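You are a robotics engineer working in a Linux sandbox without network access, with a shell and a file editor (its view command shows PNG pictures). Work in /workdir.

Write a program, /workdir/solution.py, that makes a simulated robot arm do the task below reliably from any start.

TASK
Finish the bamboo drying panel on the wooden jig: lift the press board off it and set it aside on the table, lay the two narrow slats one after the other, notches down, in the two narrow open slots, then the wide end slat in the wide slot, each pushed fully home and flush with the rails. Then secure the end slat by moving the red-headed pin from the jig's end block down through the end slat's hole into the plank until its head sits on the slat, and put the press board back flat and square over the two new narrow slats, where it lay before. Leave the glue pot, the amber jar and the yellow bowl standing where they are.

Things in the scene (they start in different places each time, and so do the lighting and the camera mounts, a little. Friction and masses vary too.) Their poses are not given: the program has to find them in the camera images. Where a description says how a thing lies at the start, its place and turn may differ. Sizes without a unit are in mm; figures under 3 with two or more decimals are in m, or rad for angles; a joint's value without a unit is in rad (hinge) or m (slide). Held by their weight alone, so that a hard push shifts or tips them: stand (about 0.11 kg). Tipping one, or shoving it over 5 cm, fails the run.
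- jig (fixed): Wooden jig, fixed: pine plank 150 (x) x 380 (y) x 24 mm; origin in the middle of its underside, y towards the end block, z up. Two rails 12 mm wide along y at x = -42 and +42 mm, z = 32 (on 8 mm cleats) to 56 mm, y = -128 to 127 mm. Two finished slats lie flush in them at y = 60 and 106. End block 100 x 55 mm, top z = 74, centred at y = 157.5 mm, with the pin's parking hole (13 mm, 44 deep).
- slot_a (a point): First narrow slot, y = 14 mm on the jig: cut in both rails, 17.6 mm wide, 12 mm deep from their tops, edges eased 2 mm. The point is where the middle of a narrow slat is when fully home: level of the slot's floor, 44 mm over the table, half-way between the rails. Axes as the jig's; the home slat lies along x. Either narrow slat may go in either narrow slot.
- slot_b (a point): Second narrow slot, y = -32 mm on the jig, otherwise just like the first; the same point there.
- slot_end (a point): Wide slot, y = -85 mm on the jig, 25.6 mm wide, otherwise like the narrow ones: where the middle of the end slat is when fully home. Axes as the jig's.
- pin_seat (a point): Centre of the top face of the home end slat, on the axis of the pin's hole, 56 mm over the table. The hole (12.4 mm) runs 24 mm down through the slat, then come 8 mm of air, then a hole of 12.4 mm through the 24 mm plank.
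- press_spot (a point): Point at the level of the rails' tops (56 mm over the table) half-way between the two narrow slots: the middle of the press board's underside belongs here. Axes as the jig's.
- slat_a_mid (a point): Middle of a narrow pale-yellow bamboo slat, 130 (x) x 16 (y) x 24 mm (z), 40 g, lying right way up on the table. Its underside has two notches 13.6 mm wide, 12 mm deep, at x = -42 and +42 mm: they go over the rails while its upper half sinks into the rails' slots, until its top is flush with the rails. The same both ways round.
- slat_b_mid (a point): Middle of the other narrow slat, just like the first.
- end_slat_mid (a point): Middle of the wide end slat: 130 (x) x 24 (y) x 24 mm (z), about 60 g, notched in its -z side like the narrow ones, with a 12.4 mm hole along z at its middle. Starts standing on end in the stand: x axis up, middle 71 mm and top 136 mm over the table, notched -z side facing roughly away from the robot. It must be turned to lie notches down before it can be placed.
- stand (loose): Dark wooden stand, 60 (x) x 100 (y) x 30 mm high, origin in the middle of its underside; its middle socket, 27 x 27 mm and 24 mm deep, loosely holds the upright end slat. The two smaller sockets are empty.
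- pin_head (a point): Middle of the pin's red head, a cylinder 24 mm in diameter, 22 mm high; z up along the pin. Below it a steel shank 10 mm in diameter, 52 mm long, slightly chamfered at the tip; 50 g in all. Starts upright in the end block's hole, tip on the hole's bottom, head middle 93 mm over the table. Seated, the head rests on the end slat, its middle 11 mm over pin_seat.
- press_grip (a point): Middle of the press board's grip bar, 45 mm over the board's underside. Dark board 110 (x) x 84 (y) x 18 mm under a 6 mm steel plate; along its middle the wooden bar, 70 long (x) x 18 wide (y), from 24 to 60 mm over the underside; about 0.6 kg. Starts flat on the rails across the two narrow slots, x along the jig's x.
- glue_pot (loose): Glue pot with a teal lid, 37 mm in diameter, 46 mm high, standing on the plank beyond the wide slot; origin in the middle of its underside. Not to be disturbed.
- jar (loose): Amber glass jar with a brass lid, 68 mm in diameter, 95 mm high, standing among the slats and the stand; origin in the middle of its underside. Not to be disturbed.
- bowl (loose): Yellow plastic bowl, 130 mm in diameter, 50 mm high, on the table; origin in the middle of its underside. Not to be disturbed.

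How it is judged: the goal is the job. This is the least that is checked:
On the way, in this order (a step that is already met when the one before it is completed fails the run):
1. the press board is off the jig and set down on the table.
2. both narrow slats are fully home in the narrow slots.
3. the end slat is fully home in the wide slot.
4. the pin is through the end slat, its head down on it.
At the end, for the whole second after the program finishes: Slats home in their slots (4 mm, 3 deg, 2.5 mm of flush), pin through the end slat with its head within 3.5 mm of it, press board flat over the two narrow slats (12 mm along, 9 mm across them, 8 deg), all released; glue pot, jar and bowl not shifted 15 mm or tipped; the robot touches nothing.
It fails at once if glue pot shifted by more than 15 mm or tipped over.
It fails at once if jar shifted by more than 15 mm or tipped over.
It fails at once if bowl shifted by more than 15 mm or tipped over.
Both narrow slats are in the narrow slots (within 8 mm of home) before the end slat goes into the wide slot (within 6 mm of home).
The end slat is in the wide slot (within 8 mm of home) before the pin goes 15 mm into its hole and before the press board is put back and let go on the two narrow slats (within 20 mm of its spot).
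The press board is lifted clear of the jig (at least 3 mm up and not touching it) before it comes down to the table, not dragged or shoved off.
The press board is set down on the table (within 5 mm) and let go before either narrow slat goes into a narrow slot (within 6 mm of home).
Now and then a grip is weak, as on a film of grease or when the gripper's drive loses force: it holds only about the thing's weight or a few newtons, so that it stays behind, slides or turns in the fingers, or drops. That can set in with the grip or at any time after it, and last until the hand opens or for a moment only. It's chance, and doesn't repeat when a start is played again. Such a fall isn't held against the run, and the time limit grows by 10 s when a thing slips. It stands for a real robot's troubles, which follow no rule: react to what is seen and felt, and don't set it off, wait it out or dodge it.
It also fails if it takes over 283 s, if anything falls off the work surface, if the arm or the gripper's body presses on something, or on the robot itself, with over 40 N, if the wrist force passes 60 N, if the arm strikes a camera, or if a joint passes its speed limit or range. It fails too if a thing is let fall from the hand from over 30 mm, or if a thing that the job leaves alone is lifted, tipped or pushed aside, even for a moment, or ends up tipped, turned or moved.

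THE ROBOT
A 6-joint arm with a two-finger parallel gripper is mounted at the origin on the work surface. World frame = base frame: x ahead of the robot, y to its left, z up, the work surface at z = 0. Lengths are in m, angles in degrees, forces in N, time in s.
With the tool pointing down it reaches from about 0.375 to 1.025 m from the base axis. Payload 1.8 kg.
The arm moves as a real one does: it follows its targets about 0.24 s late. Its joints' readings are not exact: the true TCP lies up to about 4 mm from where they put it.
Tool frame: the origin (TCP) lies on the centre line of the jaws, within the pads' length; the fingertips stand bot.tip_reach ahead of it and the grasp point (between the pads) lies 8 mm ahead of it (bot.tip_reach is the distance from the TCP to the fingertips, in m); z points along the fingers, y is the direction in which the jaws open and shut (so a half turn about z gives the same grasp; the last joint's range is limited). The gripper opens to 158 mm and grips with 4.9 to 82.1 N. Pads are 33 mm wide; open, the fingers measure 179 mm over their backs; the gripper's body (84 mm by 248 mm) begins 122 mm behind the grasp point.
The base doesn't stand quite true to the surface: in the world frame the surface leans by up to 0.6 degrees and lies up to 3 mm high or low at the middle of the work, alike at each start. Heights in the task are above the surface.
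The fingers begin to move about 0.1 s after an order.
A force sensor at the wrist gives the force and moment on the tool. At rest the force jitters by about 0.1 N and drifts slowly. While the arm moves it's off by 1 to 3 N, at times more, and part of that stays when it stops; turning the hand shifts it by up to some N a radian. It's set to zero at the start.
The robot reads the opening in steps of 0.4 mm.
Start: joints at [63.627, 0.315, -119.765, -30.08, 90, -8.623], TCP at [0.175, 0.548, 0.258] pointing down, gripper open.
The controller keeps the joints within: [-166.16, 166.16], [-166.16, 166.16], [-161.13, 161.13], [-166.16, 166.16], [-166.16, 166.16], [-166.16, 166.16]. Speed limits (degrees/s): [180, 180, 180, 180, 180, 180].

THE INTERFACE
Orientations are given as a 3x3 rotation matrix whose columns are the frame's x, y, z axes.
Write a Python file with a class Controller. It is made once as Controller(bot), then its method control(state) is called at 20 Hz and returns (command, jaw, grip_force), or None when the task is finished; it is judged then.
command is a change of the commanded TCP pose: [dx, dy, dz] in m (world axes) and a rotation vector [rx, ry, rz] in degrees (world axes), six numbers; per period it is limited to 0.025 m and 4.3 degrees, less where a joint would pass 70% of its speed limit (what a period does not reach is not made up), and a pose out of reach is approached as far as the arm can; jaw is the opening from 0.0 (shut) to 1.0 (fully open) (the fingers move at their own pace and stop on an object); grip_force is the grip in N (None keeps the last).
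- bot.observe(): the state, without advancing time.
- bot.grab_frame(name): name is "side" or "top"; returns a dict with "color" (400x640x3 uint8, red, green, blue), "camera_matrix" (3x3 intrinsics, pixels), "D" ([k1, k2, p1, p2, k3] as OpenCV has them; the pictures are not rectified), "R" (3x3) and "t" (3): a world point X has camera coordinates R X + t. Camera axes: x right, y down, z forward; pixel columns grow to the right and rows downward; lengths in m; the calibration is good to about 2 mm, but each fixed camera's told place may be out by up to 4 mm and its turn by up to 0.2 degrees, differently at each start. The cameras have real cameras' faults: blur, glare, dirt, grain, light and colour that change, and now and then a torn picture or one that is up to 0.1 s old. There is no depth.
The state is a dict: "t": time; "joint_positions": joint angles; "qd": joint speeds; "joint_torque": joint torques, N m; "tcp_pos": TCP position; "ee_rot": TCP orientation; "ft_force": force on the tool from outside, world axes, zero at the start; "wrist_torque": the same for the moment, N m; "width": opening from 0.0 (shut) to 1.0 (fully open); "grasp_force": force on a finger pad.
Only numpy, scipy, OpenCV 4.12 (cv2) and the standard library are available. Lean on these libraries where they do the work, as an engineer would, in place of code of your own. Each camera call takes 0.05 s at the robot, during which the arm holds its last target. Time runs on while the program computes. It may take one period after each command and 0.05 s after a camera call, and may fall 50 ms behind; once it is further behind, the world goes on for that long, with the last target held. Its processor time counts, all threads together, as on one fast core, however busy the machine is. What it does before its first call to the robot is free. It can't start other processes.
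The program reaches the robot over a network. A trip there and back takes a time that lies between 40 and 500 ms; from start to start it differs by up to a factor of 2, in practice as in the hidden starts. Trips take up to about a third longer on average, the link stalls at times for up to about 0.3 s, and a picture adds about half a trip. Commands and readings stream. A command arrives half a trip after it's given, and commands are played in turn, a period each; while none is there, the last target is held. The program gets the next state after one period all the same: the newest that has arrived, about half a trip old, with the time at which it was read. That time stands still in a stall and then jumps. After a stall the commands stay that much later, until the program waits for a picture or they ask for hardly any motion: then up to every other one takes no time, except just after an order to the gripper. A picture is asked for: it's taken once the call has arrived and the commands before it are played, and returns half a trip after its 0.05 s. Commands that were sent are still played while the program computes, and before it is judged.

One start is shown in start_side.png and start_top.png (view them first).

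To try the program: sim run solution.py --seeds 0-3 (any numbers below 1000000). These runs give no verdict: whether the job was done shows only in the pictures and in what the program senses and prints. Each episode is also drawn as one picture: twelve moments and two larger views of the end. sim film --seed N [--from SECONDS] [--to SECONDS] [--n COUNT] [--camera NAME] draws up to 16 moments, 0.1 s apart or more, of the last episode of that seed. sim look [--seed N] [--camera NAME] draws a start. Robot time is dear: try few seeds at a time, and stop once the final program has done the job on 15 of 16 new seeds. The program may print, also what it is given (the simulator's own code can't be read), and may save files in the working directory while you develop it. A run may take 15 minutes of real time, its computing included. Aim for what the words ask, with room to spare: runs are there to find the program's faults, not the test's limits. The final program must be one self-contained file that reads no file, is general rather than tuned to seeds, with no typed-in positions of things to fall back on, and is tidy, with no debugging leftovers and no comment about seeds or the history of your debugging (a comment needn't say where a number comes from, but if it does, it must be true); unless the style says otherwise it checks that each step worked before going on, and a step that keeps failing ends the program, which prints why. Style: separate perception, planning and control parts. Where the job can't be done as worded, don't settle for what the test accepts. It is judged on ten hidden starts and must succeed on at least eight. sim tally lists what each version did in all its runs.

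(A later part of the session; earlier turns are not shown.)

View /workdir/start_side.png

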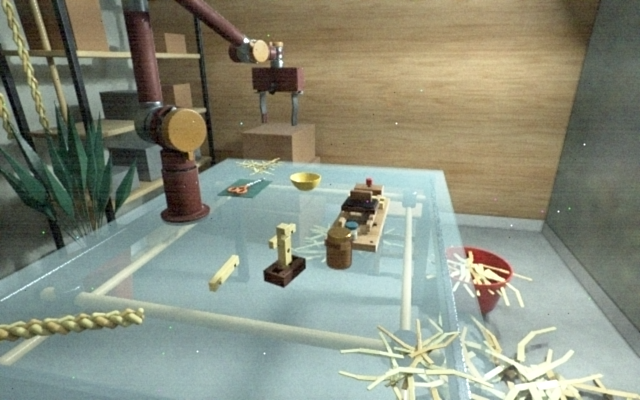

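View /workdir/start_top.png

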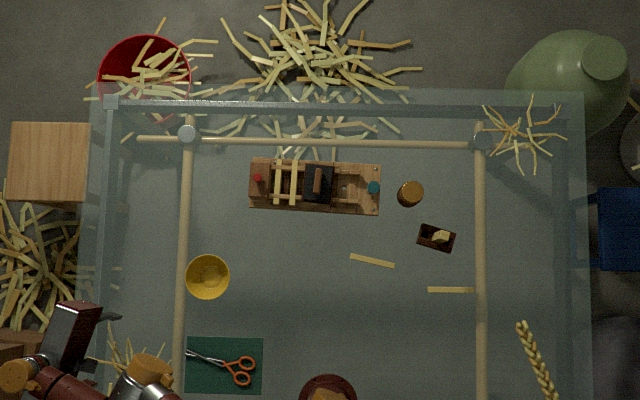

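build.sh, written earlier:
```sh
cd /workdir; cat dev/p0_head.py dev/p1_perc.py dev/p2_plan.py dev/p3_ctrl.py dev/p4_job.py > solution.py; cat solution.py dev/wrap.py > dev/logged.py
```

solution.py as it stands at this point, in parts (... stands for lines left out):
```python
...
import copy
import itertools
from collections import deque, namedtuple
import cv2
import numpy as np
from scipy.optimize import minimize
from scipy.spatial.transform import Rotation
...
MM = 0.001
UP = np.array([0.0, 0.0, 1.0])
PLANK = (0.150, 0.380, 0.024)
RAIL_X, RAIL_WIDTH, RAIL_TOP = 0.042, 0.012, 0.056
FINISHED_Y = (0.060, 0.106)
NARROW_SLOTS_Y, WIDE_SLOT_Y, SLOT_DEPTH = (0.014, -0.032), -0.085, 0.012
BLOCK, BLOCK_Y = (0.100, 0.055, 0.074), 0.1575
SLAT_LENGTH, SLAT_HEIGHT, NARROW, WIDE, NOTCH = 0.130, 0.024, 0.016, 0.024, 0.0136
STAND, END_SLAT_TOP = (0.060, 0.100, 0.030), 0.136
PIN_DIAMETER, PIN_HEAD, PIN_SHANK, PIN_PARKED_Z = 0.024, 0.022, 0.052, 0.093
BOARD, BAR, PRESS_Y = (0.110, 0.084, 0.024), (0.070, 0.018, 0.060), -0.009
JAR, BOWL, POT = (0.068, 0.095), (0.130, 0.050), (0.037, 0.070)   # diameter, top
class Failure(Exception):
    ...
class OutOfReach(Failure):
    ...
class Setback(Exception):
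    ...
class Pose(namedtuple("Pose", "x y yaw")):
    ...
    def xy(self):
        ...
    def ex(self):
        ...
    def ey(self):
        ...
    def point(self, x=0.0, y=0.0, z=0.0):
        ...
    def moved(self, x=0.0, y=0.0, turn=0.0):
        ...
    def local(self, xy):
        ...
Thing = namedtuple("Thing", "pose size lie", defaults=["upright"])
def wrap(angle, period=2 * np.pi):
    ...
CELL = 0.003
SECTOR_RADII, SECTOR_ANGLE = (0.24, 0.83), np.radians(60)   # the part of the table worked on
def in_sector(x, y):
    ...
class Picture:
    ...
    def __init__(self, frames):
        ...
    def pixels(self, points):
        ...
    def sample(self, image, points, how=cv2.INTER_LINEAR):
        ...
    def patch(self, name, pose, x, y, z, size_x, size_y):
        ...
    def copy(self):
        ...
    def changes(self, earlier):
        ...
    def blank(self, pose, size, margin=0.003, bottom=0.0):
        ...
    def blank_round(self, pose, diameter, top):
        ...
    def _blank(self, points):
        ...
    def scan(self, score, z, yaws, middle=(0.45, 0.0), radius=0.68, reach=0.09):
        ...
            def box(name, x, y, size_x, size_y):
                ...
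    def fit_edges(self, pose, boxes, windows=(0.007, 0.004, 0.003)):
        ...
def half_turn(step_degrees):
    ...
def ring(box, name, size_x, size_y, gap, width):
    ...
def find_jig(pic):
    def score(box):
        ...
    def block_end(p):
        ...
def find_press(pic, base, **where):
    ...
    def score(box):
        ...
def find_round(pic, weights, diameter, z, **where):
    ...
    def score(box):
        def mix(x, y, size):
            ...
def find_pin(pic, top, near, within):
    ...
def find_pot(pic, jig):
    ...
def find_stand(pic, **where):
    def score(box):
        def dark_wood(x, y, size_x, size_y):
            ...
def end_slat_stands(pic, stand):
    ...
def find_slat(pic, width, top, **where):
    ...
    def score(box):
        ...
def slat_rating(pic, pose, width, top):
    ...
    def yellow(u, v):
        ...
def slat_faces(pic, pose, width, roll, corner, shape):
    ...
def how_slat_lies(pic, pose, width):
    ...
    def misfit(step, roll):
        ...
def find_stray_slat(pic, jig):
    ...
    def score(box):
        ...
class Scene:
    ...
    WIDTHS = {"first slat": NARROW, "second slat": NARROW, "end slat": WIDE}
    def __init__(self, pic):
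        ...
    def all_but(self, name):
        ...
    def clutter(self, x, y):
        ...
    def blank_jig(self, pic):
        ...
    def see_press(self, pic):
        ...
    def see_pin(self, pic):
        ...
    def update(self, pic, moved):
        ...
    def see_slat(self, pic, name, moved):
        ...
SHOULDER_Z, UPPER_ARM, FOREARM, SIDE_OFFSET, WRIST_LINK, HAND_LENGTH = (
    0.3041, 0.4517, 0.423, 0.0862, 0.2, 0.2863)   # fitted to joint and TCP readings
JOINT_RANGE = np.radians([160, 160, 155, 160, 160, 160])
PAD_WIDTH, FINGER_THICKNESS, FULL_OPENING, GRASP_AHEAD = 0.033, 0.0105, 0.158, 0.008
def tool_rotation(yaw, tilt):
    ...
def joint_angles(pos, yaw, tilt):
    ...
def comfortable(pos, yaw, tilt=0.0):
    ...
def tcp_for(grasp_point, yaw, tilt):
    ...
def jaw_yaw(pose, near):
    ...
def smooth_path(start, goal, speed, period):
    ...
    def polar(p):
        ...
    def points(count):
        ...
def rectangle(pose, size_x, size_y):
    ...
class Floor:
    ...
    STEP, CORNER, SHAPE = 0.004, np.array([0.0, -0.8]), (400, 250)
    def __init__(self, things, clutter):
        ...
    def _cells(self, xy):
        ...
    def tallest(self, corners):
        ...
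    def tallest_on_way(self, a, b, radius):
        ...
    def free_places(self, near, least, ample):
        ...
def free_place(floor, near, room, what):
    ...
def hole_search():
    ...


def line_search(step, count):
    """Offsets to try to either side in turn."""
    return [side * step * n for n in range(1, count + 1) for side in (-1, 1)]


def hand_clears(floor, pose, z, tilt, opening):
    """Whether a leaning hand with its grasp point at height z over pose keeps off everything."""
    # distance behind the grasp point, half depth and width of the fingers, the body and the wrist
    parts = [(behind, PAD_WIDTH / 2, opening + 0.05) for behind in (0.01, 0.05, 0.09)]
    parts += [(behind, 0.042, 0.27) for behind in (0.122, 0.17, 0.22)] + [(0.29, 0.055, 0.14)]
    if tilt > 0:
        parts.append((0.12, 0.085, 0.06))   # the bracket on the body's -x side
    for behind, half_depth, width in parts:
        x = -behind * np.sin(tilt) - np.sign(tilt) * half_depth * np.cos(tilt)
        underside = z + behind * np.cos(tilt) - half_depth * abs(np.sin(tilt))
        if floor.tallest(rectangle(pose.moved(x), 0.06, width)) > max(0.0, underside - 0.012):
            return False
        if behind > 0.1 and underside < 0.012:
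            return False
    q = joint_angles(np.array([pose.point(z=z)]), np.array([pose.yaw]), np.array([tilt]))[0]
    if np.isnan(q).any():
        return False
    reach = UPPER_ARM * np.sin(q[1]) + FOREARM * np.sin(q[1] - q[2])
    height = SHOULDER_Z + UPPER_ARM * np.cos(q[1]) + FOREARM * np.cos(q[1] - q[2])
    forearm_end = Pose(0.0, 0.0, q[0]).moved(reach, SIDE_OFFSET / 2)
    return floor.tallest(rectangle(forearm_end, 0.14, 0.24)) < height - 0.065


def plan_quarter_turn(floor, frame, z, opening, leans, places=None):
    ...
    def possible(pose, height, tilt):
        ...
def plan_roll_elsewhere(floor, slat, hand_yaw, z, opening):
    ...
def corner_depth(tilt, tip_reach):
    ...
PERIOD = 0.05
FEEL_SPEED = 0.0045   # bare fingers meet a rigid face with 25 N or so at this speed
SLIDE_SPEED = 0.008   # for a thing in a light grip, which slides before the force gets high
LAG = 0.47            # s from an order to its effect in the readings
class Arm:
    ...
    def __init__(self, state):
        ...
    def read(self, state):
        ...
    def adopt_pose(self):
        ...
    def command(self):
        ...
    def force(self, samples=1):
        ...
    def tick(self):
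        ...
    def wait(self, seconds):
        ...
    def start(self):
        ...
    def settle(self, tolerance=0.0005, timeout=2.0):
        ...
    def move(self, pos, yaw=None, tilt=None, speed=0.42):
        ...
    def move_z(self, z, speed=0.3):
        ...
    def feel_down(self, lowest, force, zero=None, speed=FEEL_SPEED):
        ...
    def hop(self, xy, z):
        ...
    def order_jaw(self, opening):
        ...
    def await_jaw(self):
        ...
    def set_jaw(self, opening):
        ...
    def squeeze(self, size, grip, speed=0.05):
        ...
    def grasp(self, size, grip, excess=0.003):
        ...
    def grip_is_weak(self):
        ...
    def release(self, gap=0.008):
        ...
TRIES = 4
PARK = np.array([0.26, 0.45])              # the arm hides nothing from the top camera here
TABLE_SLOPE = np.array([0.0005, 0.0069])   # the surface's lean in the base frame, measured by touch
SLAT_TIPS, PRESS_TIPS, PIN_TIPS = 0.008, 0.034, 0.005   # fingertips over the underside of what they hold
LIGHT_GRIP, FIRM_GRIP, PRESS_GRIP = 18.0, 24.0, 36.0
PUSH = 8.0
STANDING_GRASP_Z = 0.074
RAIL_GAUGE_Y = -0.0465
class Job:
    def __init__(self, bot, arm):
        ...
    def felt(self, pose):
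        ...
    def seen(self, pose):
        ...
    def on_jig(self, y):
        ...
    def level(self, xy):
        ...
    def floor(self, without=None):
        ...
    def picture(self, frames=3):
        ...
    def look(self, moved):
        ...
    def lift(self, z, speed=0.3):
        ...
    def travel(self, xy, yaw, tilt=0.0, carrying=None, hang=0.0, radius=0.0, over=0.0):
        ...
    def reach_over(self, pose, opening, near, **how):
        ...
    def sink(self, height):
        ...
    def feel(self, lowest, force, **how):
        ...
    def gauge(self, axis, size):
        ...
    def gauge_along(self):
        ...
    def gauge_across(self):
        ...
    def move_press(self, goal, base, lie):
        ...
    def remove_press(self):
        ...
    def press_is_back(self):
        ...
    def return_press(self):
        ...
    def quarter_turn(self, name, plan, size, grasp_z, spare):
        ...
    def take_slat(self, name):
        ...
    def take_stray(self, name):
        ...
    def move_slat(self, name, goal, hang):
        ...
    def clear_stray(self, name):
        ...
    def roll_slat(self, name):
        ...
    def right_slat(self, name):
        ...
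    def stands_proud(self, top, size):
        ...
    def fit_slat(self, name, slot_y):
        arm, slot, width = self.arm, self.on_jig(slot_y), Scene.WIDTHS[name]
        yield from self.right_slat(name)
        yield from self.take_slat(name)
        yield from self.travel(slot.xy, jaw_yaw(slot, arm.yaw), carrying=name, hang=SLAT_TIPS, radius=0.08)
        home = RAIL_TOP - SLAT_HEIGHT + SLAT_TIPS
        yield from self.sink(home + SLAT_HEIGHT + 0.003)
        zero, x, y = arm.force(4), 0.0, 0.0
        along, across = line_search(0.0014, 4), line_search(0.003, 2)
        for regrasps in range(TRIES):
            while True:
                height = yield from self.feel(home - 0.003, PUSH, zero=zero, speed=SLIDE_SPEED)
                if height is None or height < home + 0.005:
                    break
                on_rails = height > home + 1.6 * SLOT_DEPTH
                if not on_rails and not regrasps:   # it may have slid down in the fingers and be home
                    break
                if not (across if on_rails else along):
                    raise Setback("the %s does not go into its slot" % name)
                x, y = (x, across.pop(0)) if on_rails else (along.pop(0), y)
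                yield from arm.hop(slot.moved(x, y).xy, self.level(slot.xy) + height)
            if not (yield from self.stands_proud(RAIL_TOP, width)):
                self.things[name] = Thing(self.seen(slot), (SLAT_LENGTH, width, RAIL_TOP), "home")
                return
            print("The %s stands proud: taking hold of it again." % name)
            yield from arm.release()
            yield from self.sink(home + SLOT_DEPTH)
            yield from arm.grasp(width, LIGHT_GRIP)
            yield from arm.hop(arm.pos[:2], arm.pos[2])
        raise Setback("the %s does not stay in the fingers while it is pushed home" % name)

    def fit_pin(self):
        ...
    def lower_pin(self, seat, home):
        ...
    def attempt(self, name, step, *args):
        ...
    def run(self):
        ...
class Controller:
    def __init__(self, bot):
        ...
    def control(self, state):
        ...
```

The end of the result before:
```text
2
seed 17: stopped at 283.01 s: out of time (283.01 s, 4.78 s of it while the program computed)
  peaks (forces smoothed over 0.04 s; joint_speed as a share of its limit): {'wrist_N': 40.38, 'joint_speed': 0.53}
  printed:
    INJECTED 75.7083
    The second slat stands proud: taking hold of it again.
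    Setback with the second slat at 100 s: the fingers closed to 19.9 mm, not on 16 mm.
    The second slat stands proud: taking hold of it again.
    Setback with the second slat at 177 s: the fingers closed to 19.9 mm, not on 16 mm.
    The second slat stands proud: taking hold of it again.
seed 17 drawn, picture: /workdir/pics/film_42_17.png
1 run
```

```bash
cd /workdir && k=$(ls -t data | head -1 | sed 's/run_//;s/.pkl//'); echo $k; python3 dev/seg.py $k | awk '$1>72 && $1<200'; cat dev/seg.py
```

View /workdir/pics/film_42_17.png

```text
183977
  72.1  0.4 attempt/fit_slat/sink/move_z/move F1
  72.5  1.0 attempt/fit_slat/sink/settle F3
  73.4  2.8 attempt/fit_slat/feel/feel_down F4
  76.2  0.2 attempt/fit_slat/stands_proud/wait F14
  76.4  0.4 attempt/fit_slat/stands_proud/release/set_jaw/await_jaw F27
  76.8  0.2 attempt/fit_slat/stands_proud/sink/move_z/move F2
  77.0  0.9 attempt/fit_slat/stands_proud/sink/settle F1
  77.8  0.2 attempt/fit_slat/stands_proud/squeeze F0
  78.1  0.2 attempt/fit_slat/stands_proud/squeeze/wait F0
  78.3  0.2 attempt/fit_slat/stands_proud/squeeze F0
  78.6  2.0 attempt/fit_slat/stands_proud/feel/feel_down F8
  80.6  0.2 attempt/fit_slat/stands_proud/move_z/move F7
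  80.8  0.2 attempt/fit_slat/take_slat/reach_over/lift/move_z/move F19
  81.0  0.4 attempt/fit_slat/take_slat/reach_over/lift/settle F2
  81.3  0.4 attempt/fit_slat/take_slat/reach_over/travel/lift/move_z/move F2
  81.8  0.4 attempt/fit_slat/take_slat/reach_over/travel/lift/settle F2
  82.1  1.8 attempt/fit_slat/take_slat/reach_over/travel/move F5
  83.9  0.5 attempt/fit_slat/take_slat/reach_over/travel/settle F2
  84.4  0.9 attempt/fit_slat/take_slat/sink/move_z/move F3
  85.3  1.0 attempt/fit_slat/take_slat/sink/settle F2
  86.3  0.5 attempt/fit_slat/take_slat/grasp/squeeze F0
  86.8  0.2 attempt/fit_slat/take_slat/grasp/squeeze/wait F0
  87.0  0.1 attempt/fit_slat/take_slat/grasp/squeeze F0
  87.1  0.8 attempt/fit_slat/travel/lift/move_z/move F3
  87.8  0.5 attempt/fit_slat/travel/lift/settle F3
  88.3  1.7 attempt/fit_slat/travel/move F4
  90.0  0.6 attempt/fit_slat/travel/settle F3
  90.6  0.5 attempt/fit_slat/sink/move_z/move F2
  91.1  1.0 attempt/fit_slat/sink/settle F3
  92.1  3.4 attempt/fit_slat/feel/feel_down F8
  95.5  0.2 attempt/fit_slat/stands_proud/wait F8
  95.7  0.4 attempt/fit_slat/stands_proud/release/set_jaw/await_jaw F10
  96.1  0.2 attempt/fit_slat/stands_proud/sink/move_z/move F3
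  96.3  0.8 attempt/fit_slat/stands_proud/sink/settle F1
  97.0  0.2 attempt/fit_slat/stands_proud/squeeze F0
  97.3  0.2 attempt/fit_slat/stands_proud/squeeze/wait F2
  97.5  0.1 attempt/fit_slat/stands_proud/squeeze F0
  97.6  0.4 attempt/fit_slat/release/set_jaw/await_jaw F1
  98.0  0.2 attempt/fit_slat/sink/move_z/move F1
  98.2  1.0 attempt/fit_slat/sink/settle F2
  99.2  0.4 attempt/fit_slat/grasp/squeeze F0
  99.6  0.2 attempt/fit_slat/grasp/squeeze/wait F5
  99.8  0.6 attempt/wait F0
 100.3  2.0 attempt/settle F3
 102.3  0.5 attempt/feel/feel_down F3
 102.8  0.4 attempt/release/set_jaw/await_jaw F28
 103.2  0.8 attempt/look/travel/lift/move_z/move F4
 104.0  0.4 attempt/look/travel/lift/settle F3
 104.4  2.0 attempt/look/travel/move F5
 106.3  0.5 attempt/look/travel/settle F3
 106.8  2.0 attempt/fit_slat/right_slat/clear_stray/take_stray/reach_over/travel/move F4
 110.1  0.5 attempt/fit_slat/right_slat/clear_stray/take_stray/reach_over/travel/settle F3
 110.6  0.5 attempt/fit_slat/right_slat/clear_stray/take_stray/sink/move_z/move F1
 111.0  1.0 attempt/fit_slat/right_slat/clear_stray/take_stray/sink/settle F2
 112.0  7.0 attempt/fit_slat/right_slat/clear_stray/take_stray/feel/feel_down F1
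 119.0  0.7 attempt/fit_slat/right_slat/clear_stray/take_stray/grasp/squeeze F2
 119.7  0.3 attempt/fit_slat/right_slat/clear_stray/take_stray/grasp/squeeze/wait F0
 120.0  0.6 attempt/fit_slat/right_slat/clear_stray/move_slat/travel/lift/move_z/move F2
 120.6  0.6 attempt/fit_slat/right_slat/clear_stray/move_slat/travel/lift/settle F5
 121.2  1.2 attempt/fit_slat/right_slat/clear_stray/move_slat/travel/move F4
 122.3  0.6 attempt/fit_slat/right_slat/clear_stray/move_slat/travel/settle F4
 122.9  0.7 attempt/fit_slat/right_slat/clear_stray/move_slat/sink/move_z/move F2
 123.6  1.1 attempt/fit_slat/right_slat/clear_stray/move_slat/sink/settle F4
 124.6  4.1 attempt/fit_slat/right_slat/clear_stray/move_slat/feel/feel_down F2
 128.7  0.5 attempt/fit_slat/right_slat/clear_stray/move_slat/release/set_jaw/await_jaw F5
 129.2  1.0 attempt/fit_slat/right_slat/look/travel/lift/move_z/move F3
 130.1  0.4 attempt/fit_slat/right_slat/look/travel/lift/settle F3
 130.5  3.2 attempt/fit_slat/right_slat/look/travel/move F4
 133.8  0.4 attempt/fit_slat/right_slat/look/travel/settle F3
 134.2  3.4 attempt/fit_slat/right_slat/roll_slat/quarter_turn/travel/move F5
 138.8  0.5 attempt/fit_slat/right_slat/roll_slat/quarter_turn/travel/settle F2
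 139.3  1.2 attempt/fit_slat/right_slat/roll_slat/quarter_turn/move_z/move F3
 140.4  0.9 attempt/fit_slat/right_slat/roll_slat/quarter_turn/settle F2
 141.3  0.7 attempt/fit_slat/right_slat/roll_slat/quarter_turn/grasp/squeeze F0
 142.0  0.2 attempt/fit_slat/right_slat/roll_slat/quarter_turn/grasp/squeeze/wait F0
 142.2  0.1 attempt/fit_slat/right_slat/roll_slat/quarter_turn/grasp/squeeze F0
 142.3  0.6 attempt/fit_slat/right_slat/roll_slat/quarter_turn/lift/move_z/move F2
 142.9  0.2 attempt/fit_slat/right_slat/roll_slat/quarter_turn/lift/settle F2
 143.1  0.8 attempt/fit_slat/right_slat/roll_slat/quarter_turn/travel/lift/move_z/move F2
 143.8  0.4 attempt/fit_slat/right_slat/roll_slat/quarter_turn/travel/lift/settle F2
 144.2  1.9 attempt/fit_slat/right_slat/roll_slat/quarter_turn/travel/move F4
 146.1  0.2 attempt/fit_slat/right_slat/roll_slat/quarter_turn/travel/settle F1
 146.4  1.2 attempt/fit_slat/right_slat/roll_slat/quarter_turn/move_z/move F1
 147.5  0.9 attempt/fit_slat/right_slat/roll_slat/quarter_turn/settle F2
 148.4  2.6 attempt/fit_slat/right_slat/roll_slat/quarter_turn/feel_down F2
 151.0  0.2 attempt/fit_slat/right_slat/roll_slat/quarter_turn/wait F4
 151.3  0.5 attempt/fit_slat/right_slat/roll_slat/quarter_turn/release/set_jaw/await_jaw F4
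 151.7  0.8 attempt/fit_slat/right_slat/roll_slat/quarter_turn/move_z/move F4
 152.5  0.5 attempt/fit_slat/right_slat/look/travel/lift/move_z/move F3
 153.0  0.4 attempt/fit_slat/right_slat/look/travel/lift/settle F4
 153.4  3.2 attempt/fit_slat/right_slat/look/travel/move F6
 156.6  0.4 attempt/fit_slat/right_slat/look/travel/settle F3
 157.0  3.4 attempt/fit_slat/take_slat/reach_over/travel/move F5
 161.8  0.7 attempt/fit_slat/take_slat/reach_over/travel/settle F2
 162.4  1.0 attempt/fit_slat/take_slat/sink/move_z/move F3
 163.3  1.1 attempt/fit_slat/take_slat/sink/settle F3
 164.4  0.5 attempt/fit_slat/take_slat/grasp/squeeze F0
 164.9  0.2 attempt/fit_slat/take_slat/grasp/squeeze/wait F1
 165.2  0.1 attempt/fit_slat/take_slat/grasp/squeeze F0
 165.2  0.7 attempt/fit_slat/travel/lift/move_z/move F3
 165.8  0.4 attempt/fit_slat/travel/lift/settle F3
 166.2  1.2 attempt/fit_slat/travel/move F3
 167.4  0.6 attempt/fit_slat/travel/settle F3
 168.0  0.4 attempt/fit_slat/sink/move_z/move F1
 168.4  1.0 attempt/fit_slat/sink/settle F3
 169.4  2.5 attempt/fit_slat/feel/feel_down F6
 171.8  0.2 attempt/fit_slat/stands_proud/wait F10
 172.1  0.4 attempt/fit_slat/stands_proud/release/set_jaw/await_jaw F23
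 172.4  0.2 attempt/fit_slat/stands_proud/sink/move_z/move F2
 172.6  0.7 attempt/fit_slat/stands_proud/sink/settle F1
 173.3  0.2 attempt/fit_slat/stands_proud/squeeze F0
 173.6  0.2 attempt/fit_slat/stands_proud/squeeze/wait F4
 173.8  0.1 attempt/fit_slat/stands_proud/squeeze F0
 173.9  0.4 attempt/fit_slat/release/set_jaw/await_jaw F2
 174.3  0.2 attempt/fit_slat/sink/move_z/move F0
 174.5  2.0 attempt/fit_slat/sink/settle F9
 176.5  0.4 attempt/fit_slat/grasp/squeeze F0
 176.8  0.2 attempt/fit_slat/grasp/squeeze/wait F3
 177.1  0.5 attempt/wait F0
 177.6  2.1 attempt/settle F0
 179.6  0.5 attempt/feel/feel_down F2
 180.2  0.4 attempt/release/set_jaw/await_jaw F25
 180.5  0.8 attempt/look/travel/lift/move_z/move F3
 181.3  0.5 attempt/look/travel/lift/settle F3
 181.8  2.0 attempt/look/travel/move F5
 183.8  0.5 attempt/look/travel/settle F2
 184.2  2.0 attempt/fit_slat/right_slat/clear_stray/take_stray/reach_over/travel/move F6
 187.5  0.5 attempt/fit_slat/right_slat/clear_stray/take_stray/reach_over/travel/settle F3
 188.0  0.5 attempt/fit_slat/right_slat/clear_stray/take_stray/sink/move_z/move F1
 188.4  1.0 attempt/fit_slat/right_slat/clear_stray/take_stray/sink/settle F3
 189.3  7.2 attempt/fit_slat/right_slat/clear_stray/take_stray/feel/feel_down F1
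 196.6  0.7 attempt/fit_slat/right_slat/clear_stray/take_stray/grasp/squeeze F2
 197.3  0.2 attempt/fit_slat/right_slat/clear_stray/take_stray/grasp/squeeze/wait F0
 197.5  0.6 attempt/fit_slat/right_slat/clear_stray/move_slat/travel/lift/move_z/move F7
 198.1  0.4 attempt/fit_slat/right_slat/clear_stray/move_slat/travel/lift/settle F4
 198.5  1.2 attempt/fit_slat/right_slat/clear_stray/move_slat/travel/move F4
 199.7  0.6 attempt/fit_slat/right_slat/clear_stray/move_slat/travel/settle F3
import pickle,numpy as np,sys,itertools
np.set_printoptions(suppress=True,precision=1,linewidth=200)
L,P=pickle.load(open('data/run_%s.pkl'%sys.argv[1],'rb'))
if len(sys.argv)>2:
    a,b=map(float,sys.argv[2:4]); k=int(sys.argv[4]) if len(sys.argv)>4 else 1
    for l in L[::k]:
        if a<=l['t']<=b: print('%.2f'%l['t'],l['tag'][-28:],l['cp']*1e3,(l['tcp_pos']-l['cp'])*1e3,l['ft_force'],(l['wrist_torque']*100).round(),'%.1f %.1f %.1f'%(l['jaw']*1e3,l['width']*158,l['grasp_force']))
else:
    for tag,g in itertools.groupby(L,lambda l:l['tag']):
        g=list(g); print('%6.1f %4.1f'%(g[0]['t'],len(g)*.05),tag,'F%.0f'%max(np.linalg.norm(l['ft_force']-g[0]['ft_force']) for l in g))
```

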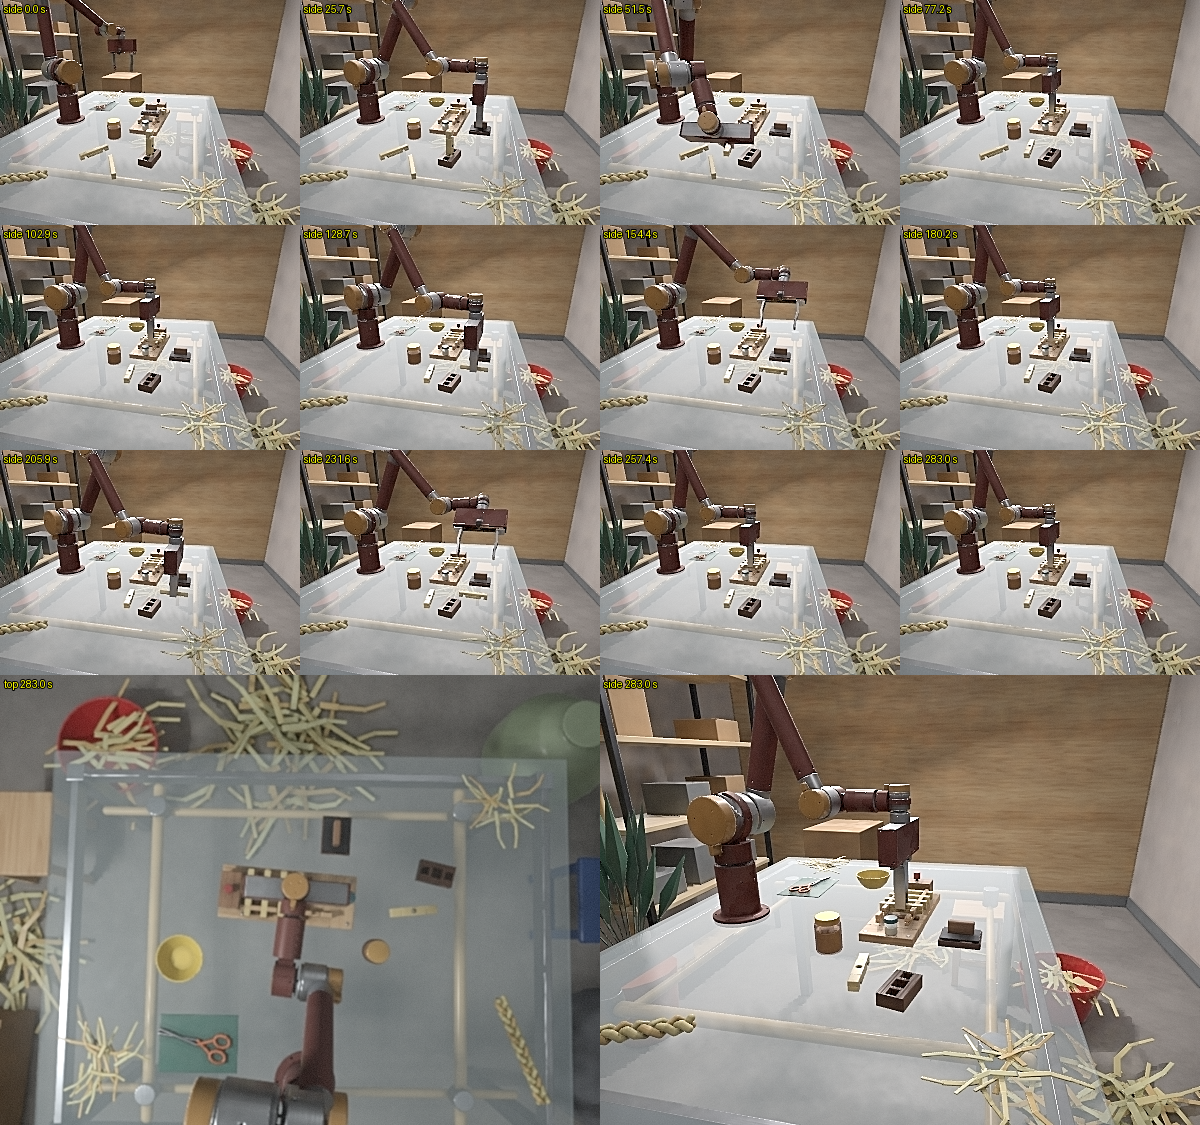

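```bash
cd /workdir && python3 dev/seg.py 280245 92.5 107 4; echo; python3 dev/seg.py 183977 93.5 96.5 3
```

```text
92.56 empt/fit_slat/feel/feel_down [551.5  81.1  73. ] [-0.   0.2  3.3] [-4.6  2.9 -0.4] [  4.  20. -17.] 7.0 15.9 18.0
92.75 empt/fit_slat/feel/feel_down [551.5  81.1  71.4] [-0.   0.2  3.4] [-4.5  3.1 -0.3] [  4.  21. -18.] 7.0 15.9 18.0
92.96 empt/fit_slat/feel/feel_down [551.5  81.1  69.8] [-0.   0.2  3.3] [-4.7  3.2 -0.4] [  4.  21. -18.] 7.0 15.9 18.0
93.16 empt/fit_slat/feel/feel_down [551.5  81.1  68.2] [0.1 0.4 3.4] [-4.7  3.1  0.1] [ 11.  21. -16.] 7.0 21.4 0.0
93.36 empt/fit_slat/feel/feel_down [551.5  81.1  66.6] [0.  0.4 3.3] [-4.4  3.1  0.1] [ 12.  21. -17.] 7.0 24.0 0.0
93.55 attempt/fit_slat/hop/settle [551.5  81.1  74.2] [ 0.1  0.3 -5. ] [-14.4   2.9  14.8] [  2. 291. -23.] 7.0 15.9 18.0
93.76 attempt/fit_slat/hop/settle [551.5  81.1  74.2] [ 0.3  0.3 -5.2] [-18.6   2.9  21.1] [  4. 404. -28.] 7.0 15.9 18.0
93.96 attempt/fit_slat/hop/settle [551.5  81.1  74.2] [-1.1  0.3 -4.8] [-5.1  2.8 -0.4] [  5.  22. -18.] 7.0 15.9 18.0
94.15 attempt/fit_slat/hop/settle [551.5  81.1  74.2] [-1.2  0.2 -2.2] [-2.4  3.3 -0.8] [  9. -48. -17.] 7.0 15.9 18.0
94.36 attempt/fit_slat/hop/settle [550.1  81.3  71.7] [0.3 0.1 1.5] [-3.3  3.3 -0.8] [  7. -20. -17.] 7.0 15.9 18.0
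94.56 attempt/fit_slat/hop/settle [550.1  81.3  71.7] [0.3 0.2 1.6] [-4.2  3.1 -0.4] [ 10.   0. -17.] 7.0 15.9 18.0
94.76 attempt/fit_slat/hop/settle [550.1  81.3  71.7] [0.4 0.2 1.7] [-5.2  3.  -0.4] [  8.  22. -17.] 7.0 15.9 18.0
94.94 attempt/fit_slat/hop/settle [550.1  81.3  71.7] [1.6 0.1 2.5] [-5.4  2.7 -0.4] [  2.  29. -17.] 7.0 15.9 18.0
95.16 attempt/fit_slat/hop/settle [550.1  81.3  71.7] [1.  0.1 1.1] [-5.1  3.2 -0.7] [  6.  20. -18.] 7.0 15.9 18.0
95.36 empt/fit_slat/feel/feel_down [550.1  81.3  71.3] [0.2 0.2 0.7] [-4.8  3.3 -0.7] [ 10.  16. -17.] 7.0 15.9 18.0
95.55 empt/fit_slat/feel/feel_down [550.1  81.3  69.7] [0.2 0.2 2.2] [-4.3  3.2 -0.5] [ 11.  10. -17.] 7.0 15.9 18.0
95.76 empt/fit_slat/feel/feel_down [550.1  81.3  68.1] [0.2 0.2 3.2] [-4.   3.5 -0.4] [ 11.   5. -17.] 7.0 15.9 18.0
95.95 empt/fit_slat/feel/feel_down [550.1  81.3  66.5] [0.2 0.2 3.5] [-3.8  3.5 -0.2] [ 10.  -3. -17.] 7.0 15.9 18.0
96.16 empt/fit_slat/feel/feel_down [550.1  81.3  64.9] [0.8 0.2 4.2] [-6.4  3.   5.2] [  7.  61. -17.] 7.0 15.9 18.0
96.36 attempt/fit_slat/hop/settle [550.1  81.3  74. ] [ 1.7  0.1 -5.1] [-16.9   2.7  22.9] [ -5. 362. -21.] 7.0 15.9 18.0
96.56 attempt/fit_slat/hop/settle [550.1  81.3  74. ] [ 1.8  0.1 -5.2] [-11.7   3.1  14.3] [ -3. 214. -22.] 7.0 15.9 18.0
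96.76 attempt/fit_slat/hop/settle [550.1  81.3  74. ] [ 0.3 -0.1 -3.3] [ 0.7  2.7 -1.5] [   3. -127.  -19.] 7.0 15.9 18.0
96.95 attempt/fit_slat/hop/move [552.9  81.   71.5] [-2.6  0.2  1.1] [ 1.6  3.2 -1.9] [   2. -162.  -20.] 7.0 15.9 18.0
97.16 attempt/fit_slat/hop/settle [552.9  81.   71.5] [-2.6  0.2  1.3] [ 1.6  3.  -1.7] [   0. -164.  -19.] 7.0 15.9 18.0
97.36 attempt/fit_slat/hop/settle [552.9  81.   71.5] [-2.4  0.4  0.7] [-4.3  3.  -0.6] [  7.   0. -16.] 7.0 15.9 18.0
97.43 attempt/fit_slat/hop/settle [552.9  81.   71.5] [-2.3  0.4  0.1] [-5.   3.1 -0.6] [ 10.  20. -17.] 7.0 15.9 18.0
97.75 attempt/fit_slat/hop/settle [552.9  81.   71.5] [-0.8  0.3 -0.3] [-5.7  3.1 -0.3] [  4.  46. -19.] 7.0 15.9 18.0
97.96 attempt/fit_slat/hop/settle [552.9  81.   71.5] [-0.8  0.3 -0.5] [-6.6  3.8 -0.1] [ 20.  73. -17.] 7.0 15.9 18.0
98.15 empt/fit_slat/feel/feel_down [552.9  81.   69.9] [-0.8  0.3  1.1] [-7.4  3.8  0. ] [ 26.  94. -18.] 7.0 15.9 18.0
98.35 empt/fit_slat/feel/feel_down [552.9  81.   68.3] [-0.8  0.2  2.5] [-7.5  3.9  0.3] [ 25. 101. -17.] 7.0 15.9 18.0
98.56 empt/fit_slat/feel/feel_down [552.9  81.   66.7] [-0.8 -0.   2.7] [-5.2  3.3 -0.4] [ 15.  37. -17.] 7.0 15.9 18.0
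98.76 attempt/fit_slat/hop/settle [552.9  81.   74.1] [-0.8  0.  -5.2] [-21.3   3.   18.6] [  5. 457. -27.] 7.0 15.9 18.0
98.95 attempt/fit_slat/hop/settle [552.9  81.   74.1] [-0.4 -0.  -5.5] [-21.9   3.1  20.1] [ 11. 479. -27.] 7.0 15.9 18.0
99.16 attempt/fit_slat/hop/settle [552.9  81.   74.1] [-0.4  0.1 -4.1] [-6.3  3.6 -1. ] [ 19.  61. -17.] 7.0 15.9 18.0
99.35 attempt/fit_slat/hop/move [551.9  81.1  73.4] [ 0.6 -0.1 -1.2] [-6.8  3.2 -1.2] [ 17.  79. -18.] 7.0 15.9 18.0
99.56 attempt/fit_slat/hop/settle [548.7  81.4  71.6] [ 3.8 -0.4  1.9] [-7.2  3.5 -1.3] [ 18.  93. -17.] 7.0 15.9 18.0
99.76 attempt/fit_slat/hop/settle [548.7  81.4  71.6] [ 3.8 -0.4  2.1] [-7.5  3.6 -1.2] [ 19. 102. -18.] 7.0 15.9 18.0
99.96 attempt/fit_slat/hop/settle [548.7  81.4  71.6] [ 3.  -0.6  1.9] [-4.2  3.  -0.7] [ 10.  19. -16.] 7.0 15.9 18.0
100.15 attempt/fit_slat/hop/settle [548.7  81.4  71.6] [ 2.  -0.6  1.4] [-2.5  3.2 -0.5] [  9. -39. -17.] 7.0 15.9 18.0
100.36 attempt/fit_slat/hop/settle [548.7  81.4  71.6] [ 2.  -0.6  1.5] [-0.4  3.1 -0.7] [  11. -103.  -18.] 7.0 15.9 18.0
100.56 empt/fit_slat/feel/feel_down [548.7  81.4  70.8] [ 1.9 -0.6  2.3] [ 1.2  3.2 -0.7] [  12. -143.  -20.] 7.0 15.9 18.0
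100.76 empt/fit_slat/feel/feel_down [548.7  81.4  69.2] [ 1.9 -0.6  3.9] [ 1.1  3.3 -0.8] [  12. -143.  -19.] 7.0 15.9 18.0
100.96 empt/fit_slat/feel/feel_down [548.7  81.4  69.2] [ 1.9 -0.6  3.9] [ 0.3  3.3 -0.5] [  12. -119.  -20.] 7.0 15.9 18.0
101.16 empt/fit_slat/feel/feel_down [548.7  81.4  68.8] [ 1.9 -0.7  3.8] [-0.   3.4  0.7] [   7. -117.  -20.] 7.0 15.9 18.0
101.36 empt/fit_slat/feel/feel_down [548.7  81.4  67.6] [ 1.9 -0.7  3.8] [1.  3.2 1.1] [   5. -145.  -22.] 7.0 15.9 18.0
101.56 empt/fit_slat/feel/feel_down [548.7  81.4  66.8] [ 1.9 -0.7  4.1] [0.5 3.1 0.7] [   7. -135.  -21.] 7.0 15.9 18.0
101.76 empt/fit_slat/feel/feel_down [548.7  81.4  66. ] [ 1.9 -0.7  3.9] [0.8 3.1 0.8] [   7. -141.  -21.] 7.0 15.9 18.0
101.96 empt/fit_slat/feel/feel_down [548.7  81.4  65.2] [ 1.9 -0.7  3.8] [0.8 3.1 0.6] [   8. -141.  -22.] 7.0 15.9 18.0
102.16 attempt/fit_slat/hop/settle [548.7  81.4  73.6] [ 2.  -0.7 -5. ] [-5.8  2.9 13.1] [  2.  67. -21.] 7.0 15.9 18.0
102.35 attempt/fit_slat/hop/settle [548.7  81.4  73.6] [ 2.2 -0.7 -5.1] [-9.7  2.9 19.7] [  1. 182. -17.] 7.0 15.9 18.0
102.55 attempt/fit_slat/hop/settle [548.7  81.4  73.6] [ 1.8 -0.7 -3.2] [ 5.1  3.3 -2.4] [   7. -266.  -24.] 7.0 15.9 18.0
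102.76 attempt/fit_slat/hop/move [551.5  81.1  72.4] [-1.  -0.5 -0. ] [ 6.9  2.9 -3. ] [   9. -312.  -24.] 7.0 15.9 18.0
102.95 attempt/fit_slat/hop/settle [554.3  80.9  71.1] [-3.8 -0.2  1.5] [ 7.2  3.1 -3.1] [   8. -324.  -25.] 7.0 15.9 18.0
103.15 attempt/fit_slat/hop/settle [554.3  80.9  71.1] [-3.7 -0.2  1.4] [-0.   3.3  1.1] [   3. -107.  -20.] 7.0 15.9 18.0
103.35 attempt/fit_slat/hop/settle [554.3  80.9  71.1] [-3.4 -0.1 -1. ] [-3.3  3.2 -0.1] [  7. -29. -18.] 7.0 15.9 18.0
103.55 attempt/fit_slat/hop/settle [554.3  80.9  71.1] [-2.4  0.  -1.4] [-4.4  3.6 -0.2] [ 11.  20. -16.] 7.0 15.9 18.0
103.76 attempt/fit_slat/hop/settle [554.3  80.9  71.1] [-1.8  0.1 -1.1] [-7.2  3.3  0.1] [ 11.  95. -17.] 7.0 15.9 18.0
103.95 empt/fit_slat/feel/feel_down [554.3  80.9  70.3] [-1.7  0.1 -0.4] [-9.2  3.2  0.5] [ 11. 150. -16.] 7.0 15.9 18.0
104.16 empt/fit_slat/feel/feel_down [554.3  80.9  68.7] [-1.7  0.1  1.2] [-10.3   3.3   0.7] [ 10. 183. -17.] 7.0 15.9 18.0
104.36 empt/fit_slat/feel/feel_down [554.3  80.9  67.1] [-1.7  0.3  2.1] [-9.1  3.4  0.7] [ 23. 138. -19.] 7.0 15.9 18.0
104.55 attempt/fit_slat/hop/settle [554.3  80.9  73.8] [-1.7  0.3 -5.2] [-18.8   3.7  16.5] [ 18. 383. -25.] 7.0 15.9 18.0
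104.75 attempt/fit_slat/hop/settle [554.3  80.9  73.8] [-1.5  0.4 -5.4] [-26.1   3.4  26.5] [ 14. 598. -26.] 7.0 15.9 18.0
104.94 attempt/fit_slat/hop/settle [554.3  80.9  73.8] [-1.5  0.3 -4.9] [-7.8  3.9 -1.5] [ 20. 114. -18.] 7.0 15.9 18.0
105.16 attempt/fit_slat/hop/settle [554.3  80.9  73.8] [-1.5  0.2 -2.9] [-9.   3.5 -1.3] [ 20. 141. -19.] 7.0 15.9 18.0
105.35 attempt/fit_slat/hop/move [548.3  81.4  71.7] [ 4.4 -0.3  0.5] [-10.4   3.5  -1.7] [ 22. 181. -19.] 7.0 15.9 18.0
105.56 attempt/fit_slat/hop/settle [547.3  81.5  71.3] [ 5.5 -0.4  1.1] [-10.1   3.4  -1.9] [ 23. 180. -19.] 7.0 15.9 18.0
105.76 attempt/fit_slat/hop/settle [547.3  81.5  71.3] [ 5.2 -0.5  2.1] [-6.4  3.8 -0.6] [ 22.  61. -17.] 7.0 15.9 18.0
105.92 attempt/fit_slat/hop/settle [547.3  81.5  71.3] [ 3.8 -0.8  2.2] [-5.1  3.1 -0.4] [ 12.  20. -15.] 7.0 15.9 18.0
106.16 attempt/fit_slat/hop/settle [547.3  81.5  71.3] [ 3.4 -0.8  2.2] [ 1.1  3.3 -1.4] [  14. -152.  -20.] 7.0 15.9 18.0
106.36 attempt/fit_slat/hop/settle [547.3  81.5  71.3] [ 3.3 -0.8  2.2] [ 1.5  3.3 -1.3] [  16. -159.  -21.] 7.0 15.9 18.0
106.56 empt/fit_slat/feel/feel_down [547.3  81.5  70.1] [ 3.3 -0.8  3.4] [ 1.4  3.3 -1.4] [  16. -160.  -20.] 7.0 15.9 18.0
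106.76 empt/fit_slat/feel/feel_down [547.3  81.5  69.7] [ 3.3 -0.8  3.8] [ 1.4  3.3 -1.6] [  16. -156.  -20.] 7.0 15.9 18.0
106.96 empt/fit_slat/feel/feel_down [547.3  81.5  69.7] [ 3.3 -0.9  3.9] [ 0.5  3.3 -1.3] [  15. -129.  -21.] 7.0 15.9 18.0

93.53 empt/fit_slat/feel/feel_down [514.2  27.2  76.7] [ 2.  -0.4  3.8] [ 8.8 -2.2  1.1] [ -23. -154.    9.] 7.0 15.9 18.0
93.74 empt/fit_slat/feel/feel_down [514.2  27.2  76.3] [ 2.1 -0.4  3. ] [ 8.9 -2.1  1.1] [ -18. -159.    8.] 7.0 15.9 18.0
93.91 empt/fit_slat/feel/feel_down [514.2  27.2  75.1] [ 2.2 -0.3  3.6] [ 8.7 -2.2  1. ] [ -16. -157.    9.] 7.0 15.9 18.0
94.06 empt/fit_slat/feel/feel_down [514.2  27.2  74.3] [ 2.2 -0.3  4. ] [ 9.  -2.2  1. ] [ -16. -156.    9.] 7.0 15.9 18.0
94.19 empt/fit_slat/feel/feel_down [514.2  27.2  73.9] [ 2.2 -0.3  3.9] [ 8.9 -2.3  0.9] [ -15. -157.    8.] 7.0 15.9 18.0
94.36 empt/fit_slat/feel/feel_down [514.2  27.2  72.7] [ 2.2 -0.3  4.1] [ 9.1 -2.   1.1] [ -17. -160.    8.] 7.0 15.9 18.0
94.51 empt/fit_slat/feel/feel_down [514.2  27.2  71.9] [ 2.2 -0.3  4.1] [ 9.  -2.3  1. ] [ -15. -160.    8.] 7.0 15.9 18.0
94.65 empt/fit_slat/feel/feel_down [514.2  27.2  71.5] [ 2.2 -0.3  3.8] [ 9.  -1.8  1. ] [ -14. -158.    8.] 7.0 15.9 18.0
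94.80 empt/fit_slat/feel/feel_down [514.2  27.2  70.7] [ 2.2 -0.3  3.8] [ 8.9 -2.1  1.3] [ -15. -158.    8.] 7.0 15.9 18.0
94.96 empt/fit_slat/feel/feel_down [514.2  27.2  69.5] [ 2.3 -0.3  4.1] [ 8.8 -1.8  0.8] [ -15. -160.    7.] 7.0 15.9 18.0
95.10 empt/fit_slat/feel/feel_down [514.2  27.2  69.1] [ 2.3 -0.3  3.8] [ 9.2 -2.1  1. ] [ -15. -160.    8.] 7.0 15.9 18.0
95.26 empt/fit_slat/feel/feel_down [514.2  27.2  68.3] [ 2.3 -0.3  4. ] [ 7.  -2.1  4.3] [ -8. -90.  10.] 7.0 15.9 18.0
95.41 empt/fit_slat/feel/feel_down [514.2  27.2  67.5] [ 2.3 -1.   4. ] [ 6.1 -3.4  6.6] [-48. -75.  21.] 7.0 15.9 18.0
95.54 t/fit_slat/stands_proud/wait [514.2  27.2  73.4] [ 2.3 -1.1 -2.2] [ 2.5 -3.6 12.2] [-45.  15.  32.] 7.0 15.9 18.0
95.70 ud/release/set_jaw/await_jaw [514.2  27.2  73.4] [ 2.3 -1.8 -2.7] [ 4.7 -4.4  7.6] [-90.  -9.   5.] 23.9 15.9 18.0
95.86 ud/release/set_jaw/await_jaw [514.2  27.2  73.4] [ 1.9 -2.5 -3.3] [ 9.2 -5.9 -0.4] [-114. -169.    1.] 23.9 15.9 18.0
96.01 ud/release/set_jaw/await_jaw [514.2  27.2  73.4] [ 1.9 -1.3 -1.9] [ 7.4 -4.2  4.4] [-40. -51.  13.] 23.9 16.2 0.2
96.15 tands_proud/sink/move_z/move [514.2  27.2  76.5] [-2.9 -0.3 -7.6] [ 3.  -3.  -0.1] [-13.  14.  13.] 23.9 23.6 0.1
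96.31 lat/stands_proud/sink/settle [514.2  27.2  79.7] [-2.4 -0.  -8.9] [ 3.3 -1.6 -0.5] [-3. 13. 13.] 23.9 24.0 0.1
96.46 lat/stands_proud/sink/settle [514.2  27.2  79.7] [-2.3  0.2 -7.8] [ 3.2 -1.7 -0.3] [-1.  8. 12.] 23.9 24.0 0.1
```

```bash
cd /workdir && cat > dev/hops.py <<'E'
import pickle,glob,os,itertools,numpy as np
np.set_printoptions(suppress=True,precision=1,linewidth=220)
for f in sorted(glob.glob('data/run_*.pkl'),key=os.path.getmtime):
    L,P=pickle.load(open(f,'rb')); out=[]
    if 'tag' not in L[0]: continue
    for tag,g in itertools.groupby(L,lambda l:l['tag']):
        g=list(g)
        if tag.endswith('fit_slat/feel/feel_down') and len(g)>8:
            l=g[-7]; ex=np.array([np.cos(l['yaw']),np.sin(l['yaw'])]); ey=np.array([-ex[1],ex[0]]); d=(l['tcp_pos']-l['cp'])[:2]*1e3
            out.append('(%.1f,%.1f|%.0f)'%(d@ex,d@ey,g[-1]['tcp_pos'][2]*1e3))
        if tag.endswith('hop/move'): out.append('H' if 'slat' in tag else 'P')
    print(f[9:-4],'%.0f'%L[-1]['t'],' '.join(out)[:200])
E
python3 dev/hops.py
```

```text
98773 176 
209863 156 (0.0,0.0|60) (0.3,0.0|60) (-0.0,-0.1|70) H (-0.0,-0.1|60)
78846 153 (0.9,-0.1|61) (0.0,-0.1|61) (-0.0,-0.0|60)
108663 194 (0.5,-0.1|60) (0.5,-0.1|60) (-0.0,-0.1|71) H (-0.2,0.6|69) H (-0.4,-0.1|71) H (0.1,-0.2|59) P P P
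218087 139 
24762 149 (-0.1,0.1|64) (-0.1,0.2|61) (0.3,-0.1|60)
235141 151 (-0.0,-0.1|60) (-0.0,0.2|70) H (0.1,-0.2|60) (1.1,-0.1|60)
178321 153 (-0.1,0.3|70) H (0.0,0.1|60) (0.4,0.2|60) (0.4,0.0|60)
147411 169 (0.5,-0.1|61) (0.1,0.0|61) (0.2,-0.1|60)
158062 151 (1.3,0.2|61) (0.0,0.1|61) (-0.1,0.0|61)
107549 197 (1.6,0.0|61) (1.9,-0.0|61) (0.6,0.0|60)
280245 258 (0.1,0.4|69) H (0.2,0.2|69) H (-0.8,0.2|69) H (2.0,-0.5|69) H (-1.7,-0.1|69) H (3.4,-0.5|74) H (-2.8,0.1|69) H (5.3,-0.4|74) H (-3.5,0.4|69) (0.1,-0.2|60) (0.6,0.1|60) (0.0,0.0|60)
183977 262 (0.2,0.3|69) (2.3,-0.1|72) (-0.0,-0.0|72) (-0.0,0.0|72) H (-0.4,-2.6|71) H (0.5,-3.3|66) H
```

```bash
cd /workdir && python3 - <<'E'
p='dev/p4_job.py'; s=open(p).read()
old=s[s.index("        zero, x, y = arm.force(4), 0.0, 0.0\n"):s.index("            if not (yield from self.stands_proud(RAIL_TOP, width)):")]
new='''        zero, aim, aims = arm.force(4), slot, [slot.moved(0, y) for y in line_search(0.003, 2)]
        for count in (2, 4, 4):
            offsets = slot_search(count)
            while True:
                height = yield from self.feel(home - 0.003, PUSH, zero=zero, speed=SLIDE_SPEED)
                if height is None or height < home + 0.005:
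                    break
                if height > home + 1.6 * SLOT_DEPTH:   # it misses both the slot and its own notches
                    if not aims:
                        raise Setback("the %s does not find its slot" % name)
                    aim = goal = aims.pop(0)
                elif offsets:
                    goal = aim.moved(*offsets.pop(0))
                else:   # it may have slid down in the fingers and be home after all
                    break
                yield from arm.hop(goal.xy, self.level(slot.xy) + height)
'''
s=s.replace(old,new)
s=s.replace('raise Setback("the %s does not stay in the fingers while it is pushed home" % name)','raise Setback("the %s does not go home" % name)')
open(p,'w').write(s)
p='dev/p2_plan.py'; s=open(p).read()
s=s.replace('''def hand_clears(''','''def slot_search(count):
    """Offsets to try for a slat that stops half-way: along it, across it, and back to the middle."""
    return ([(x, 0.0) for x in line_search(0.0014, count)]
            + [(0.0, y) for y in line_search(0.003, 1)] + [(0.0, 0.0)])


def hand_clears(''')
open(p,'w').write(s)
E
sh dev/build.sh; python3 -m pyflakes solution.py
sed "s#^INJECT=.*#INJECT=[('fit_slat/feel/feel_down',2.0)]#" dev/logged.py | sed 's/arm, slot, width = self.arm, self.on_jig(slot_y), Scene.WIDTHS\[name\]/arm, slot, width = self.arm, self.on_jig(slot_y+(0.0035 if name=="second slat" else 0)).moved(0.004 if name=="end slat" else 0), Scene.WIDTHS[name]/' > dev/inj_17.py; sim run dev/inj_17.py --seeds 17; python3 dev/hops.py | tail -1
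```

```text
seed 17: stopped at 283.01 s: out of time (283.01 s, 3.7 s of it while the program computed)
  peaks (forces smoothed over 0.04 s; joint_speed as a share of its limit): {'wrist_N': 31.49, 'joint_speed': 0.53}
  printed:
    INJECTED 75.65
    The second slat stands proud: taking hold of it again.
    Setback with the second slat at 148 s: the thing has left the fingers.
    The end slat stands proud: taking hold of it again.
seed 17 drawn, picture: /workdir/pics/film_43_17.png
1 run
183977 259 (0.1,0.3|69) H (1.6,0.0|69) H (-1.2,-0.1|69) H (2.9,-0.1|69) H (-0.9,0.0|69) H (1.2,2.3|68) H (1.2,-3.8|68) H (1.2,-0.4|68) (2.2,-0.1|71) H (3.5,-0.5|71) H (0.7,-0.3|71) H (4.7,-1.4|71) H (-0.7,-0.0|7
```

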